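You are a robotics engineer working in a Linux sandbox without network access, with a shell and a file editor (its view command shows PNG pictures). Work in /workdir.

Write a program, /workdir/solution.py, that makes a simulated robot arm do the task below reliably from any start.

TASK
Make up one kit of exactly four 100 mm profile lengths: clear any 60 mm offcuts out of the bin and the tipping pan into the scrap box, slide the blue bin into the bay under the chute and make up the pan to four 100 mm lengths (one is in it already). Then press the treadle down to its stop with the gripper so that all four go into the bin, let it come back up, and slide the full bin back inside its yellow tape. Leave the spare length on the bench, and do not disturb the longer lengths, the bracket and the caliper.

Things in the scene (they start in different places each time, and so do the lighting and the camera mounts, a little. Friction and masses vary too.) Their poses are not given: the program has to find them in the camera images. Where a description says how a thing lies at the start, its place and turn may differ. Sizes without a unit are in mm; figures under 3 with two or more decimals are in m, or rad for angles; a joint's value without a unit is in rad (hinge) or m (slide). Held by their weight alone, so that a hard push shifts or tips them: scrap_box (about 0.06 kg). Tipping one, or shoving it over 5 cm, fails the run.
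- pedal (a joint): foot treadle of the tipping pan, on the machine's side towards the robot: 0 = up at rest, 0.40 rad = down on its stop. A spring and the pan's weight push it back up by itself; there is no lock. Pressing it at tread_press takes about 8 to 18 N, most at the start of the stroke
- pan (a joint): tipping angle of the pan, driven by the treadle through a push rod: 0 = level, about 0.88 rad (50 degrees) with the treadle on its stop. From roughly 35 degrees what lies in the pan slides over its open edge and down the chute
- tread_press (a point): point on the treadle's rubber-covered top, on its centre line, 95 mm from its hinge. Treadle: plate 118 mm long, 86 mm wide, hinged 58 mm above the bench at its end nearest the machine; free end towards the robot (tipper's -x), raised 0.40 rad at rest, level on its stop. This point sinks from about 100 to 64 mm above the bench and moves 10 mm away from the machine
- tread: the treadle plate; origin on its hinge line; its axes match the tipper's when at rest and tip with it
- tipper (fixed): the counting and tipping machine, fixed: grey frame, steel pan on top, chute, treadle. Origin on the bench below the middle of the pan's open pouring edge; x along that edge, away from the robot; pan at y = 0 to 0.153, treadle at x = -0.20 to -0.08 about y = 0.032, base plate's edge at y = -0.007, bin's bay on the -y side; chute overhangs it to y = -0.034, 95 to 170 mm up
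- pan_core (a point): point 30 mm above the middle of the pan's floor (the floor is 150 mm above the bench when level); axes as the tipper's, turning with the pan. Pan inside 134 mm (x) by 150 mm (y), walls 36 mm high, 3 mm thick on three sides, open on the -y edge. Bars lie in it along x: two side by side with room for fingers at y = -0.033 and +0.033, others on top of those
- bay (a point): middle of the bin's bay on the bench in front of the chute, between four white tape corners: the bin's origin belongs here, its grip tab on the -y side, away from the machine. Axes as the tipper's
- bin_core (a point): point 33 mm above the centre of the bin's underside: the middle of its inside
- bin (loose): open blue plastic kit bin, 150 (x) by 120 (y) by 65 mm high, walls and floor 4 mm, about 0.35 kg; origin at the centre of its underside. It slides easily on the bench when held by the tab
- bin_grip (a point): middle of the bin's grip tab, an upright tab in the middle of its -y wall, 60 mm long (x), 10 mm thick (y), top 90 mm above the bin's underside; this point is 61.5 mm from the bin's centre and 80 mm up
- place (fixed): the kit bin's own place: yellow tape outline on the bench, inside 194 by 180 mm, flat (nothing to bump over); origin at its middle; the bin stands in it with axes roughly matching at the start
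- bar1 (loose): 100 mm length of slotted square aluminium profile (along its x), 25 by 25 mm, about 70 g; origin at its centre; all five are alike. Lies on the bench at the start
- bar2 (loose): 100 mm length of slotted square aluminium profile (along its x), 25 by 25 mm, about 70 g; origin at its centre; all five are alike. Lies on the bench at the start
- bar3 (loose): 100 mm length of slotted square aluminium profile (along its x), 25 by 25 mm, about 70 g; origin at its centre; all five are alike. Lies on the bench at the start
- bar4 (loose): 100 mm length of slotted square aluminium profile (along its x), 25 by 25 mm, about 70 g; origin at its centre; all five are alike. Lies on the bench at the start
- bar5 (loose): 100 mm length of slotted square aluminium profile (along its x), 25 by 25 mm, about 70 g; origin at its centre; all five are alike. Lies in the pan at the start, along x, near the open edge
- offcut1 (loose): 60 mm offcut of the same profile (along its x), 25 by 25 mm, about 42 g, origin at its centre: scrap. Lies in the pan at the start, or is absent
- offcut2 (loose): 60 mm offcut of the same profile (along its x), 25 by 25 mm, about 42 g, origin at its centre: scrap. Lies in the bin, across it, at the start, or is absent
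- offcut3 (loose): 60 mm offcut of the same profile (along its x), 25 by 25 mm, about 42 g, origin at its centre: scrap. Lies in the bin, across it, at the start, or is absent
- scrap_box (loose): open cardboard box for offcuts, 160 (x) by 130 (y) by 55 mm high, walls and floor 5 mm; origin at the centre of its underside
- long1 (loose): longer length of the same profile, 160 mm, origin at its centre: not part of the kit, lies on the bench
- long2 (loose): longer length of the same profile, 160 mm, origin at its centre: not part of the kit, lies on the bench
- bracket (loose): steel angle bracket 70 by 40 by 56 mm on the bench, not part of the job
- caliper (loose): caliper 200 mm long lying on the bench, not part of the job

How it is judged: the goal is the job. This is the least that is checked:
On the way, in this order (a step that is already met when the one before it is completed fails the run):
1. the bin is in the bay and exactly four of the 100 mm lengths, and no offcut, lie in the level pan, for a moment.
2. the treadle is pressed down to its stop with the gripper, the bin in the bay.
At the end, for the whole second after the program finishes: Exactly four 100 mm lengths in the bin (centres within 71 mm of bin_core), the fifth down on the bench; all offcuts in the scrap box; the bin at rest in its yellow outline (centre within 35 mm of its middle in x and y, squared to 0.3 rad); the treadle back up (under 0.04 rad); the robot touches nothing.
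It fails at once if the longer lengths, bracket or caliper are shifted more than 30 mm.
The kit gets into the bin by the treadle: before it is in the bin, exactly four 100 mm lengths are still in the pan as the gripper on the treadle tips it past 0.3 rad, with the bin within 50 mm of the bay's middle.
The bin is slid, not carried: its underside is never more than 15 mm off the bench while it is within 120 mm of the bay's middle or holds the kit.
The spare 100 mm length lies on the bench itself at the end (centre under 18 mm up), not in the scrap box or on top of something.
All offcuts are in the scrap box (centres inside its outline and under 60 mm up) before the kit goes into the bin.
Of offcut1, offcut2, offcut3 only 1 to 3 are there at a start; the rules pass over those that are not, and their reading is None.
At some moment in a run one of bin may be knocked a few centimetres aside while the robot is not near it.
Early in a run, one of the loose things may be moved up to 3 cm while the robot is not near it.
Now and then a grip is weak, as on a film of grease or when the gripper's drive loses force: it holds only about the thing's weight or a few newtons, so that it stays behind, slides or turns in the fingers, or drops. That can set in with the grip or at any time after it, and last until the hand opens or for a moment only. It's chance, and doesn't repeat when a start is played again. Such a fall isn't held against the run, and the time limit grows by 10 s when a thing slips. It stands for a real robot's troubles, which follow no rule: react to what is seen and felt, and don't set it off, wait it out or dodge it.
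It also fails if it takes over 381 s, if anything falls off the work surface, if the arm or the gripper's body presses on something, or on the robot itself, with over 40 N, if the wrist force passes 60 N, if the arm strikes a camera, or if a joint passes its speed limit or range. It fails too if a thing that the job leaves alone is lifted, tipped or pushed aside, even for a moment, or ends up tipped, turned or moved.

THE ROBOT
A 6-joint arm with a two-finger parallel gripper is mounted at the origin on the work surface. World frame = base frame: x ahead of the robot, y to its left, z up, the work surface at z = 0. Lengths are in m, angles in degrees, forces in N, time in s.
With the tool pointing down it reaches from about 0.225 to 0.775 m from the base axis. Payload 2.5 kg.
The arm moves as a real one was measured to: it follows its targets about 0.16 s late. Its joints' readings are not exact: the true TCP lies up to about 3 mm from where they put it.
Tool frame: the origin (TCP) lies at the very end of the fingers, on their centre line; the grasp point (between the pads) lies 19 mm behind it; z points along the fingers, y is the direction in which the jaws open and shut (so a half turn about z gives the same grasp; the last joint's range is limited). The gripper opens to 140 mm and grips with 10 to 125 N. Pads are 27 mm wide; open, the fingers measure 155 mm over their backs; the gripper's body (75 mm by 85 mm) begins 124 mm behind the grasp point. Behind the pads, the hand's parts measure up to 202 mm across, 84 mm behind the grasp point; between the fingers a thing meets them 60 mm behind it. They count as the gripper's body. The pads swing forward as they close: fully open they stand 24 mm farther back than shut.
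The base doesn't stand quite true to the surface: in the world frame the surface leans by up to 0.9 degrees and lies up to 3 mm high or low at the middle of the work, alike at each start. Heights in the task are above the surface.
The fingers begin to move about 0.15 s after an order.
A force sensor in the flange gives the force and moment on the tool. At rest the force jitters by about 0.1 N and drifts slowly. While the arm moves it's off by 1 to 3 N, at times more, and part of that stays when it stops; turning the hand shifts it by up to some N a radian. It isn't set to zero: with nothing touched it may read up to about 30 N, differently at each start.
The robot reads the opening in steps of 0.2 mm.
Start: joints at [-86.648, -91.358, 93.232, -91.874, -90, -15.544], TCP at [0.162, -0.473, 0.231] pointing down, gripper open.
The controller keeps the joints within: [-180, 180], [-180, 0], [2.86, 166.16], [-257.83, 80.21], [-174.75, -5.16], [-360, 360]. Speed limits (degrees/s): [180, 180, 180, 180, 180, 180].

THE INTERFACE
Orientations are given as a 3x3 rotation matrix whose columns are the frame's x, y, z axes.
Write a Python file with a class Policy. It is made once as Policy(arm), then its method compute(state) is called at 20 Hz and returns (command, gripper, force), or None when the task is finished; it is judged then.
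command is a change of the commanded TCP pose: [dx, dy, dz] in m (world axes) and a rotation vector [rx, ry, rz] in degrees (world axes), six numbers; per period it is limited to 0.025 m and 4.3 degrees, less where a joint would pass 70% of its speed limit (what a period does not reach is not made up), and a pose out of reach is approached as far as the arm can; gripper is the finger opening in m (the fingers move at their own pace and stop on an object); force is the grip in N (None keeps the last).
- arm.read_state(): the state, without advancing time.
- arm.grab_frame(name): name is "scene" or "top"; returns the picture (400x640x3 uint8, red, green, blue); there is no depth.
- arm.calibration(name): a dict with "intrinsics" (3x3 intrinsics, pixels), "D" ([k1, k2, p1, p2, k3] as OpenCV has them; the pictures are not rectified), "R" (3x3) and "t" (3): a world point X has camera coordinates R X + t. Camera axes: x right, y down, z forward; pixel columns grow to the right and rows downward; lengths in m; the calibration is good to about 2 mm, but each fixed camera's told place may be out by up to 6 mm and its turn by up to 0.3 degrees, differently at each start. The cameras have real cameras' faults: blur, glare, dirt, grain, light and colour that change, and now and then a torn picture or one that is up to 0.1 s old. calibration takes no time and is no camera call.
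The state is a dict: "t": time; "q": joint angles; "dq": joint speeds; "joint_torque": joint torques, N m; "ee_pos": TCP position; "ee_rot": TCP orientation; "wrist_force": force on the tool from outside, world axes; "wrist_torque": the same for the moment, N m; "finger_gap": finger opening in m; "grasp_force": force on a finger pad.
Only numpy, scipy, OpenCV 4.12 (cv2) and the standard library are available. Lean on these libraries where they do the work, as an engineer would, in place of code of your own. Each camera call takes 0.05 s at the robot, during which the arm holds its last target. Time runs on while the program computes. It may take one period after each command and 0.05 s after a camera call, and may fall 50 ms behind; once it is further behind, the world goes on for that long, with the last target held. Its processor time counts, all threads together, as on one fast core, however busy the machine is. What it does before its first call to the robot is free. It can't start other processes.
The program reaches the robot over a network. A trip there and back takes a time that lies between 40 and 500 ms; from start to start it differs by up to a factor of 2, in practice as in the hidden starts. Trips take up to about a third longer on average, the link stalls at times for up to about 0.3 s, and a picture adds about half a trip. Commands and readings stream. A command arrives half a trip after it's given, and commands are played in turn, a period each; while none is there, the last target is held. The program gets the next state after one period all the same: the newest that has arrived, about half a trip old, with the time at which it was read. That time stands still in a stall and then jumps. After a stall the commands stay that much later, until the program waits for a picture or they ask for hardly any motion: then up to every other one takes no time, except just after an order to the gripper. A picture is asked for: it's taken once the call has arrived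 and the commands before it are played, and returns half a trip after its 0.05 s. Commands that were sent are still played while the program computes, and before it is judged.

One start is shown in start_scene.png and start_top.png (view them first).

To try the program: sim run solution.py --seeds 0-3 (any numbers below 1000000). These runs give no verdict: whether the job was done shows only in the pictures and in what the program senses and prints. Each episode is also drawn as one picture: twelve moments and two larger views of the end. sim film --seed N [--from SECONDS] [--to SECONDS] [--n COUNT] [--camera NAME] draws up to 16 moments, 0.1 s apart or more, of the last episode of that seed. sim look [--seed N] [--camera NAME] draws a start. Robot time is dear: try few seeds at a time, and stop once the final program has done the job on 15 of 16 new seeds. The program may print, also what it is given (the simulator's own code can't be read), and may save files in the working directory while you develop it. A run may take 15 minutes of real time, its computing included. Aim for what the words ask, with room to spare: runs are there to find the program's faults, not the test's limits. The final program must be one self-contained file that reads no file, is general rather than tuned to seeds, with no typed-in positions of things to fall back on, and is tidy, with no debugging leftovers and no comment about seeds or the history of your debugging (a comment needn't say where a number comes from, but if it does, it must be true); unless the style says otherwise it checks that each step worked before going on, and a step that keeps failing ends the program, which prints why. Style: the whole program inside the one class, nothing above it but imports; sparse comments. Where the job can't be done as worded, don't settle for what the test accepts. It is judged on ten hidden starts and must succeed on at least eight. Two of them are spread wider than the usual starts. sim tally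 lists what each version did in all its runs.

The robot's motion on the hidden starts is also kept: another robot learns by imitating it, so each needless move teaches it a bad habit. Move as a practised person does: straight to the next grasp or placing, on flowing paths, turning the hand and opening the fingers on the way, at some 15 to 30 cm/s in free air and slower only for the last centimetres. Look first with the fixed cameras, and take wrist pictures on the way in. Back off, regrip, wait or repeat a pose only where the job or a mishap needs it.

View /workdir/start_scene.png

View /workdir/start_top.png

```bash
cd /workdir; ls -la; sim --help; sim run --help; sim look --help; sim film --help; nproc; python3 -c "import numpy,scipy,cv2;print(numpy.__version__,scipy.__version__,cv2.__version__)"; python3 -c "import matplotlib"
```

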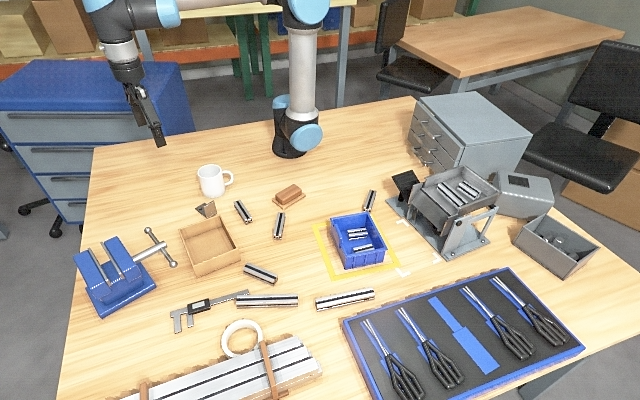

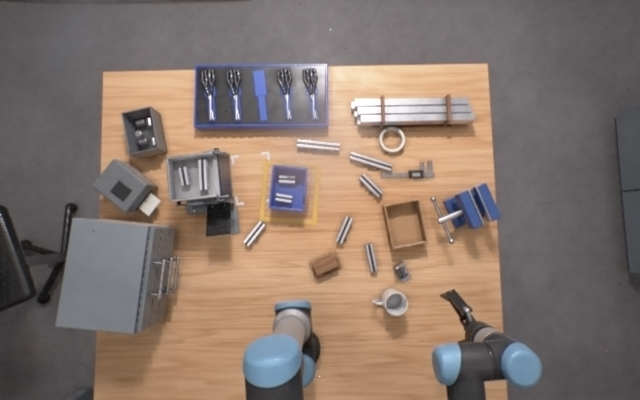

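```text
total 736
drwxr-xr-x  3 agent agent   4096 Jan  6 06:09 .
drwxr-xr-x 23 root  root    4096 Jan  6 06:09 ..
drwxr-xr-x  2 agent agent   4096 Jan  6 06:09 pics
-rw-r--r--  1 agent agent 459833 Jan  1  1970 start_scene.png
-rw-r--r--  1 agent agent 275858 Jan  1  1970 start_top.png
usage: sim [-h] {run,look,film,tally} ...

positional arguments:
  {run,look,film,tally}

options:
  -h, --help            show this help message and exit
usage: sim run [-h] [--seeds SEEDS] [--film] program

positional arguments:
  program

options:
  -h, --help     show this help message and exit
  --seeds SEEDS
  --film
usage: sim look [-h] [--seed SEED] [--camera CAMERA]

options:
  -h, --help       show this help message and exit
  --seed SEED
  --camera CAMERA
usage: sim film [-h] [--seed SEED] [--from START] [--to STOP] [--n N]
                [--camera CAMERA]

options:
  -h, --help       show this help message and exit
  --seed SEED
  --from START
  --to STOP
  --n N
  --camera CAMERA
4
2.3.5 1.16.1 4.12.0
Traceback (most recent call last):
  File "<string>", line 1, in <module>
    import matplotlib
ModuleNotFoundError: No module named 'matplotlib'
```

```bash
cd /workdir; mkdir -p data; cat > grab.py <<'E'
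import numpy as np, pickle, time, os
class Policy:
    def __init__(s, arm):
        s.arm=arm
        d={'cal':{n:arm.calibration(n) for n in('scene','top')},'st':arm.read_state(),'top':[],'scene':[]}
        for i in range(3):
            for n in('top','scene'):
                d[n].append(arm.grab_frame(n)); print(n,arm.read_state()['t'])
        k=len(os.listdir('/workdir/data'))
        pickle.dump(d,open('/workdir/data/%d.pkl'%k,'wb'))
        if k==0: print(d['cal'],d['st'])
    def compute(s,st): return None
E
time sim run grab.py --seeds 0-0; ls data pics; time sim look --seed 1; ls pics; sim tally
```

```text
seed 0: ran (3.67 s)
  peaks (forces smoothed over 0.04 s; joint_speed as a share of its limit): {'wrist_N': 0.03, 'joint_speed': 0.0}
  printed:
    top 0.2667
    scene 0.6833
    top 1.05
    scene 1.4583
    top 1.85
    scene 2.25
    {'scene': {'intrinsics': array([[344.5       ,   0.        , 315.58333333],
           [  0.        , 344.5       , 206.16666667],
           [  0.        ,   0.        ,   1.        ]]), 'D': array([0.05, 0.  , 0.  , 0.  , 0.  ]), 'R': array([[ 0.36570032,  0.93073032, -0.00208738],
           [ 0.6635437 , -0.26228937, -0.70065259],
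           [-0.6526661 ,  0.25484381, -0.71349954]]), 't': array([-0.12331838, -0.27620796,  1.44757103])}, 'top': {'intrinsics': array([[355.48888889,   0.        , 319.5       ],
           [  0.        , 355.48888889, 199.5       ],
           [  0.        ,   0.        ,   1.        ]]), 'D': array([-0.05,  0.06,  0.  ,  0.  ,  0.  ]), 'R': array([[-0.00733092, -0.99994948,  0.00687765],
           [-0.99776348,  0.00685757, -0.06649064],
           [ 0.06644012, -0.00734971, -0.99776334]]), 't': array([-0.08239585,  0.53854927,  1.26387618])}} {'t': 0.0, 'q': array([-86.64840736, -91.35812043,  93.23169242, -91.87378245,
           -90.00021046, -15.54480335]), 'dq': array([ 0.10490202, -0.06225487, -0.20780986, -0.09936238, -0.16636638,
            0.00176467]), 'joint_torque': array([ 2.12285695e-01, -2.26656412e+01, -2.37032309e+01, -2.65792341e+00,
            1.08565929e-02,  8.29704825e-03]), 'ee_pos': array([ 0.16193224, -0.47306068,  0.23119886]), 'ee_rot': array([[ 3.23857907e-01, -9.46105732e-01, -3.45217588e-06],
           [-9.46105732e-01, -3.23857907e-01, -3.88166886e-06],
           [ 2.55445470e-06,  4.52323254e-06, -1.00000000e+00]]), 'wrist_force': array([  6.40386064,  12.04827061, -20.16427022]), 'wrist_torque': array([ 0.40280668, -0.02328721,  0.11536615]), 'grasp_force': 0.0, 'finger_gap': 0.140021}
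1 run
data:
0.pkl

pics:
picture: /workdir/pics/look_1.png
look_1.png
version 1, grab.py: 1 runs, on seeds 0; peak wrist force 0 N, highest fall 0 mm, largest shift of a thing to be left alone 0 mm
The program as it stands hasn't run.

real	0m20.527s
user	0m0.039s
sys	0m0.018s

real	0m8.418s
user	0m0.046s
sys	0m0.017s
```

```bash
cd /workdir; time sim run grab.py --seeds 1-11 | grep -v '^    \(top\|scene\)' ; ls data pics
cat > v.py <<'E'
import pickle,cv2,numpy as np,sys
def load(k): return pickle.load(open('/workdir/data/%s.pkl'%k,'rb'))
if __name__=='__main__':
  for n in('top','scene'):
    for g in range(2):
      ims=[load(k)[n][0] for k in range(g*6,g*6+6)]
      cv2.imwrite('pics/m_%s%d.png'%(n,g),np.vstack([np.hstack(ims[i:i+2]) for i in(0,2,4)])[...,::-1])
  for k in range(12):
    for n in('top','scene'):
      c=load(k)['cal'][n]; print(k,n,(-c['R'].T@c['t']).round(3),c['intrinsics'][0,0],c['D'])
E
python3 v.py
```

```text
seed 1: ran (3.02 s)
  peaks (forces smoothed over 0.04 s; joint_speed as a share of its limit): {'wrist_N': 0.03, 'joint_speed': 0.0}
  printed:
seed 2: ran (2.99 s)
  peaks (forces smoothed over 0.04 s; joint_speed as a share of its limit): {'wrist_N': 0.03, 'joint_speed': 0.0}
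  printed:
seed 3: ran (3.23 s)
  peaks (forces smoothed over 0.04 s; joint_speed as a share of its limit): {'wrist_N': 0.03, 'joint_speed': 0.0}
  printed:
seed 4: ran (3.47 s)
  peaks (forces smoothed over 0.04 s; joint_speed as a share of its limit): {'wrist_N': 0.03, 'joint_speed': 0.0}
  printed:
seed 5: ran (3.59 s)
  peaks (forces smoothed over 0.04 s; joint_speed as a share of its limit): {'wrist_N': 0.03, 'joint_speed': 0.0}
  printed:
seed 6: ran (3.59 s)
  peaks (forces smoothed over 0.04 s; joint_speed as a share of its limit): {'wrist_N': 0.03, 'joint_speed': 0.0}
  printed:
seed 7: ran (4.03 s)
  peaks (forces smoothed over 0.04 s; joint_speed as a share of its limit): {'wrist_N': 0.03, 'joint_speed': 0.0}
  printed:
seed 8: ran (3.63 s)
  peaks (forces smoothed over 0.04 s; joint_speed as a share of its limit): {'wrist_N': 0.03, 'joint_speed': 0.0}
  printed:
seed 9: ran (3.38 s)
  peaks (forces smoothed over 0.04 s; joint_speed as a share of its limit): {'wrist_N': 0.03, 'joint_speed': 0.0}
  printed:
seed 10: ran (3.14 s)
  peaks (forces smoothed over 0.04 s; joint_speed as a share of its limit): {'wrist_N': 0.03, 'joint_speed': 0.0}
  printed:
seed 11: ran (3.44 s)
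  peaks (forces smoothed over 0.04 s; joint_speed as a share of its limit): {'wrist_N': 0.03, 'joint_speed': 0.0}
  printed:
11 run
data:
0.pkl
1.pkl
10.pkl
11.pkl
2.pkl
3.pkl
4.pkl
5.pkl
6.pkl
7.pkl
8.pkl
9.pkl

pics:
look_1.png
0 top [ 0.453 -0.077  1.297] 355.4888888888889 [-0.05  0.06  0.    0.    0.  ]
0 scene [ 1.173 -0.327  0.839] 344.5 [0.05 0.   0.   0.   0.  ]
1 top [ 0.434 -0.066  1.319] 355.4888888888889 [-0.05  0.06  0.    0.    0.  ]
1 scene [ 1.176 -0.35   0.802] 344.5 [0.05 0.   0.   0.   0.  ]
2 top [ 0.46  -0.066  1.325] 355.4888888888889 [-0.05  0.06  0.    0.    0.  ]
2 scene [ 1.192 -0.336  0.826] 344.5 [0.05 0.   0.   0.   0.  ]
3 top [ 0.446 -0.05   1.326] 355.4888888888889 [-0.05  0.06  0.    0.    0.  ]
3 scene [ 1.192 -0.319  0.824] 344.5 [0.05 0.   0.   0.   0.  ]
4 top [ 0.437 -0.079  1.32 ] 355.4888888888889 [-0.05  0.06  0.    0.    0.  ]
4 scene [ 1.188 -0.311  0.826] 344.5 [0.05 0.   0.   0.   0.  ]
5 top [ 0.446 -0.055  1.309] 355.4888888888889 [-0.05  0.06  0.    0.    0.  ]
5 scene [ 1.18  -0.34   0.826] 344.5 [0.05 0.   0.   0.   0.  ]
6 top [ 0.473 -0.081  1.311] 355.4888888888889 [-0.05  0.06  0.    0.    0.  ]
6 scene [ 1.175 -0.334  0.832] 344.5 [0.05 0.   0.   0.   0.  ]
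7 top [ 0.433 -0.075  1.302] 355.4888888888889 [-0.05  0.06  0.    0.    0.  ]
7 scene [ 1.165 -0.342  0.801] 344.5 [0.05 0.   0.   0.   0.  ]
8 top [ 0.466 -0.058  1.315] 355.4888888888889 [-0.05  0.06  0.    0.    0.  ]
8 scene [ 1.205 -0.328  0.8  ] 344.5 [0.05 0.   0.   0.   0.  ]
9 top [ 0.446 -0.067  1.323] 355.4888888888889 [-0.05  0.06  0.    0.    0.  ]
9 scene [ 1.181 -0.32   0.812] 344.5 [0.05 0.   0.   0.   0.  ]
10 top [ 0.472 -0.074  1.328] 355.4888888888889 [-0.05  0.06  0.    0.    0.  ]
10 scene [ 1.177 -0.322  0.823] 344.5 [0.05 0.   0.   0.   0.  ]
11 top [ 0.442 -0.074  1.329] 355.4888888888889 [-0.05  0.06  0.    0.    0.  ]
11 scene [ 1.168 -0.31   0.824] 344.5 [0.05 0.   0.   0.   0.  ]

real	0m46.130s
user	0m0.053s
sys	0m0.015s
```

View /workdir/pics/m_top0.png

View /workdir/pics/m_top1.png

View /workdir/pics/m_scene0.png

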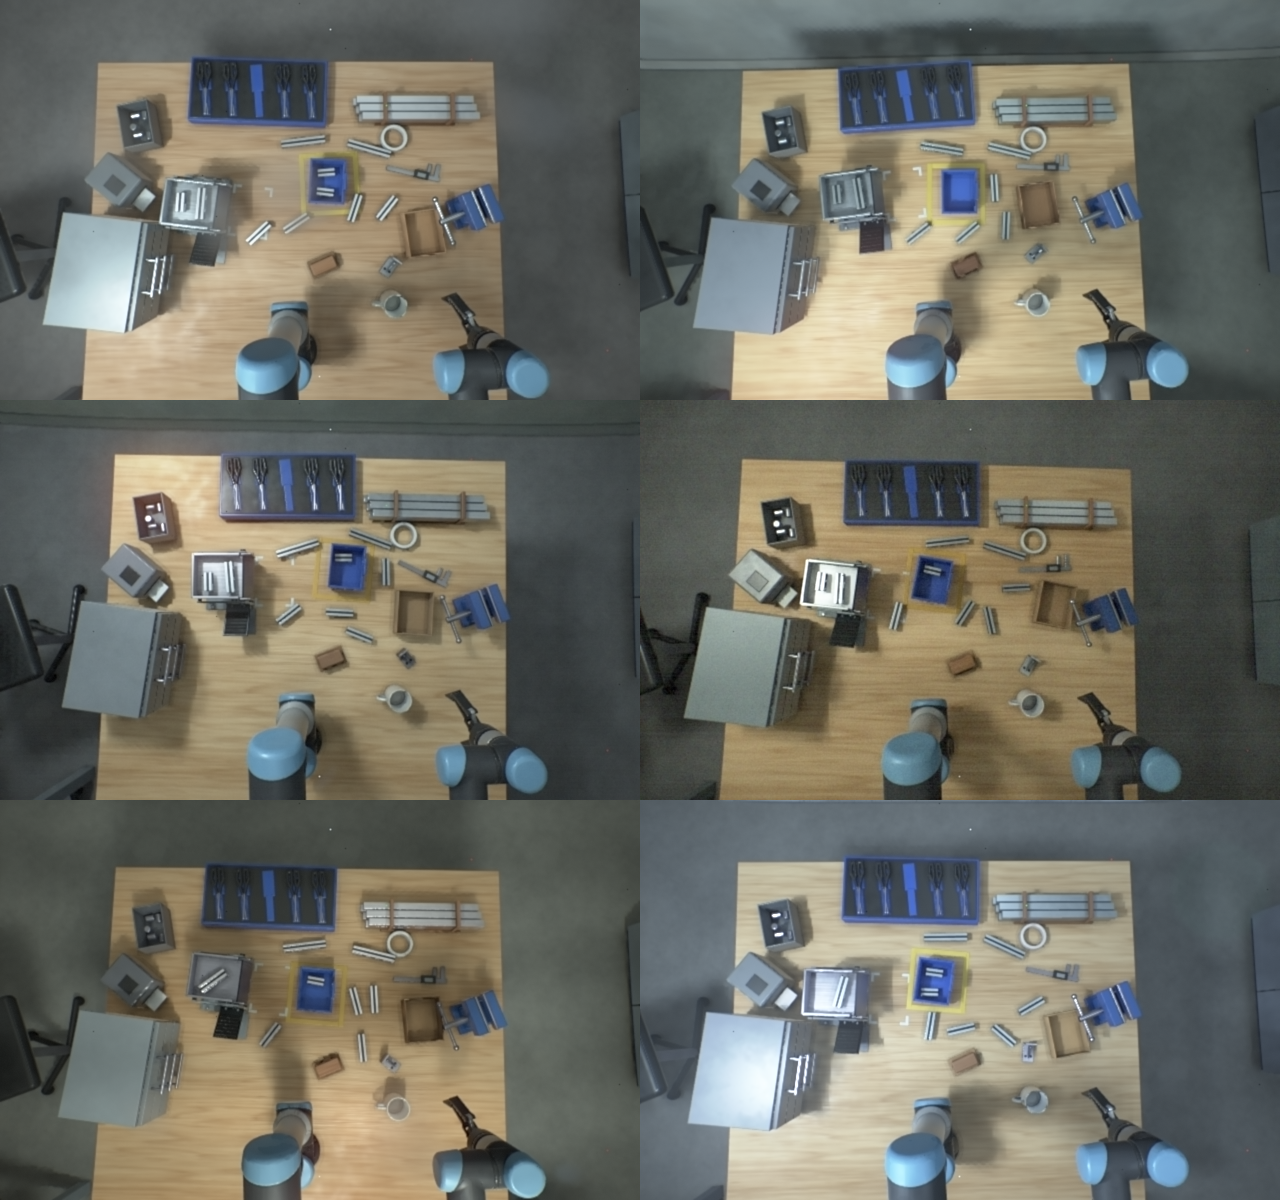

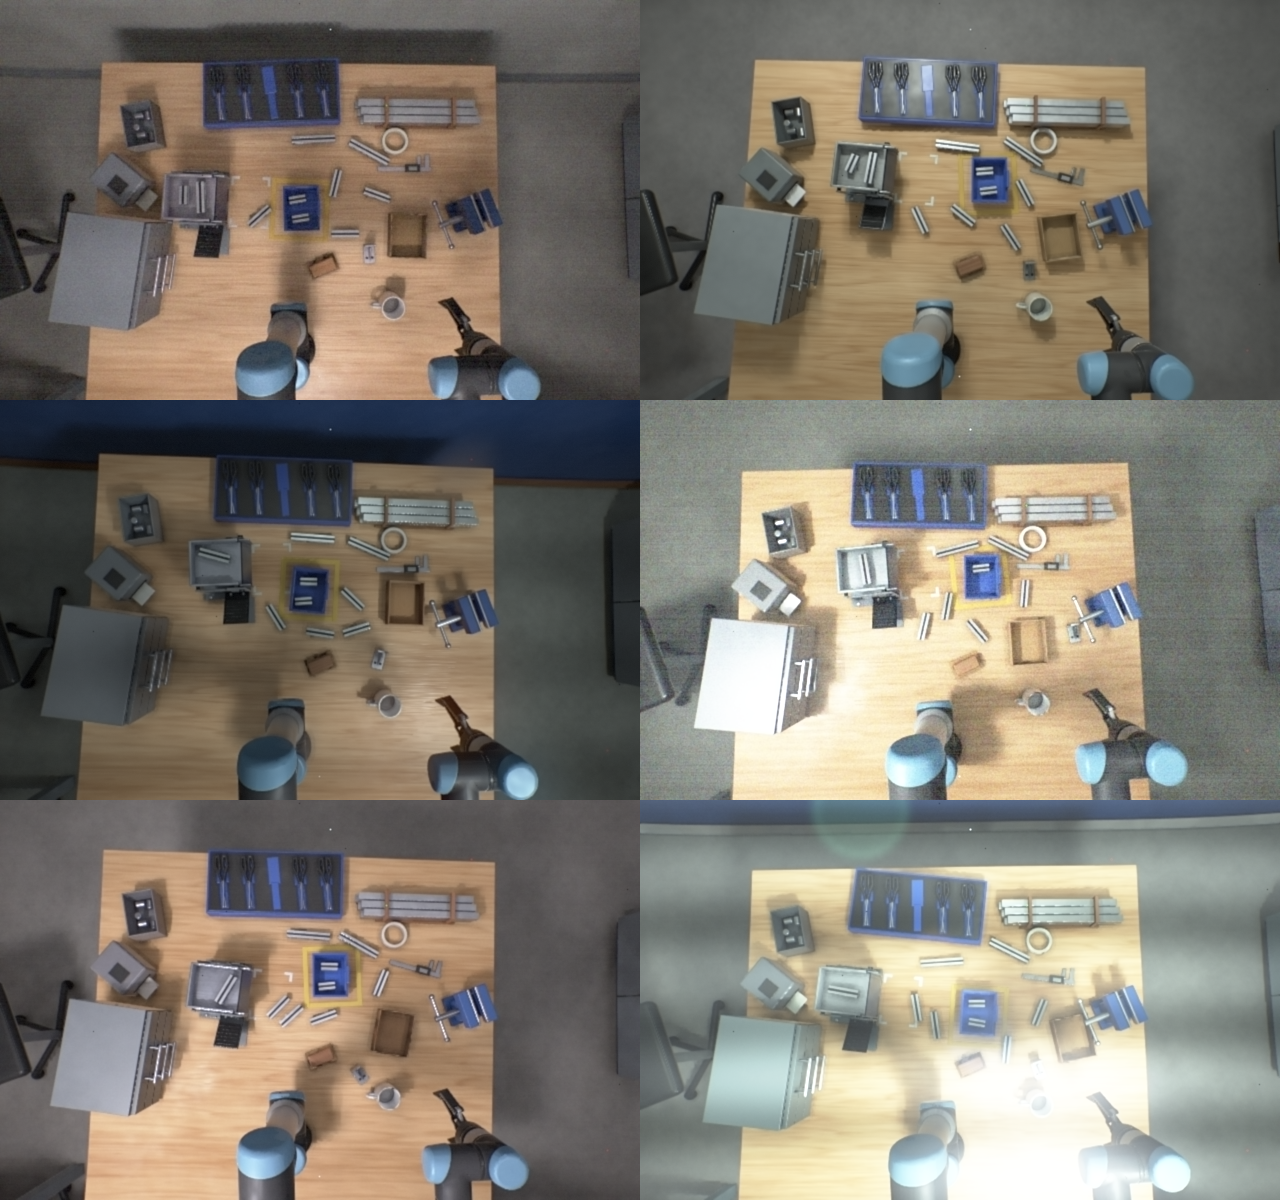

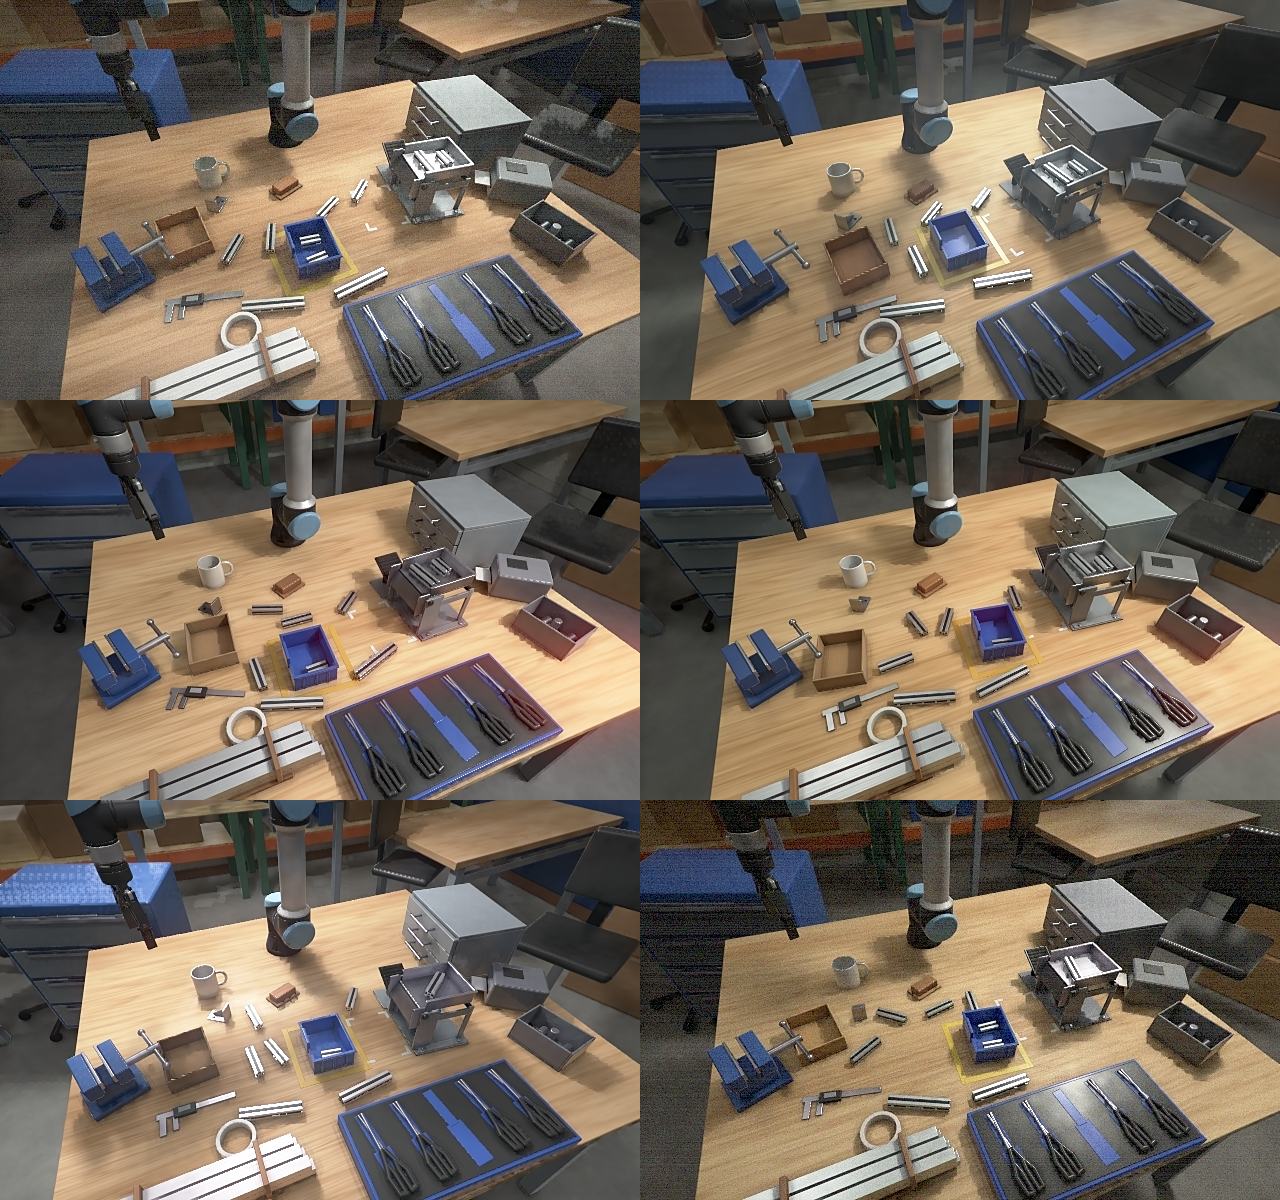

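```bash
cd /workdir; cat >> v.py <<'E'
def proj(c,P):
    P=np.asarray(P,float); X=P@c['R'].T+c['t']; x=X[...,:2]/X[...,2:]; r=(x**2).sum(-1,keepdims=True)
    x=x*(1+c['D'][0]*r+c['D'][1]*r*r); K=c['intrinsics']; return x*[K[0,0],K[1,1]]+K[:2,2]
def ortho(im,c,z,x0,x1,y0,y1,res):
    xs=np.arange(x1,x0,-res);ys=np.arange(y1,y0,-res)
    X,Y=np.meshgrid(xs,ys,indexing='ij'); p=proj(c,np.stack([X,Y,0*X+z],-1)).astype(np.float32)
    return cv2.remap(im,p[...,0],p[...,1],cv2.INTER_CUBIC)
def mean(d,n): return np.mean(d[n],0).astype(np.uint8)
def grid(ims,w):
    ims=list(ims)
    while len(ims)%w: ims.append(ims[0]*0)
    return np.vstack([np.hstack(ims[i:i+w]) for i in range(0,len(ims),w)])[...,::-1]
E
cat > a.py <<'E'
from v import *
D=[load(k) for k in range(12)]
cv2.imwrite('pics/a.png',grid([ortho(mean(d,'top'),d['cal']['top'],0.0,.2,.8,-.6,.55,.0012) for d in D[:6]],2))
cv2.imwrite('pics/b.png',grid([ortho(mean(d,'top'),d['cal']['top'],0.186,.3,.7,.05,.45,.001) for d in D],4))
cv2.imwrite('pics/c.png',grid([cv2.resize(mean(d,'scene')[120:260,360:500],None,fx=3,fy=3,interpolation=cv2.INTER_CUBIC) for d in D],4))
E
python3 a.py
```

View /workdir/pics/a.png

View /workdir/pics/b.png

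View /workdir/pics/c.png

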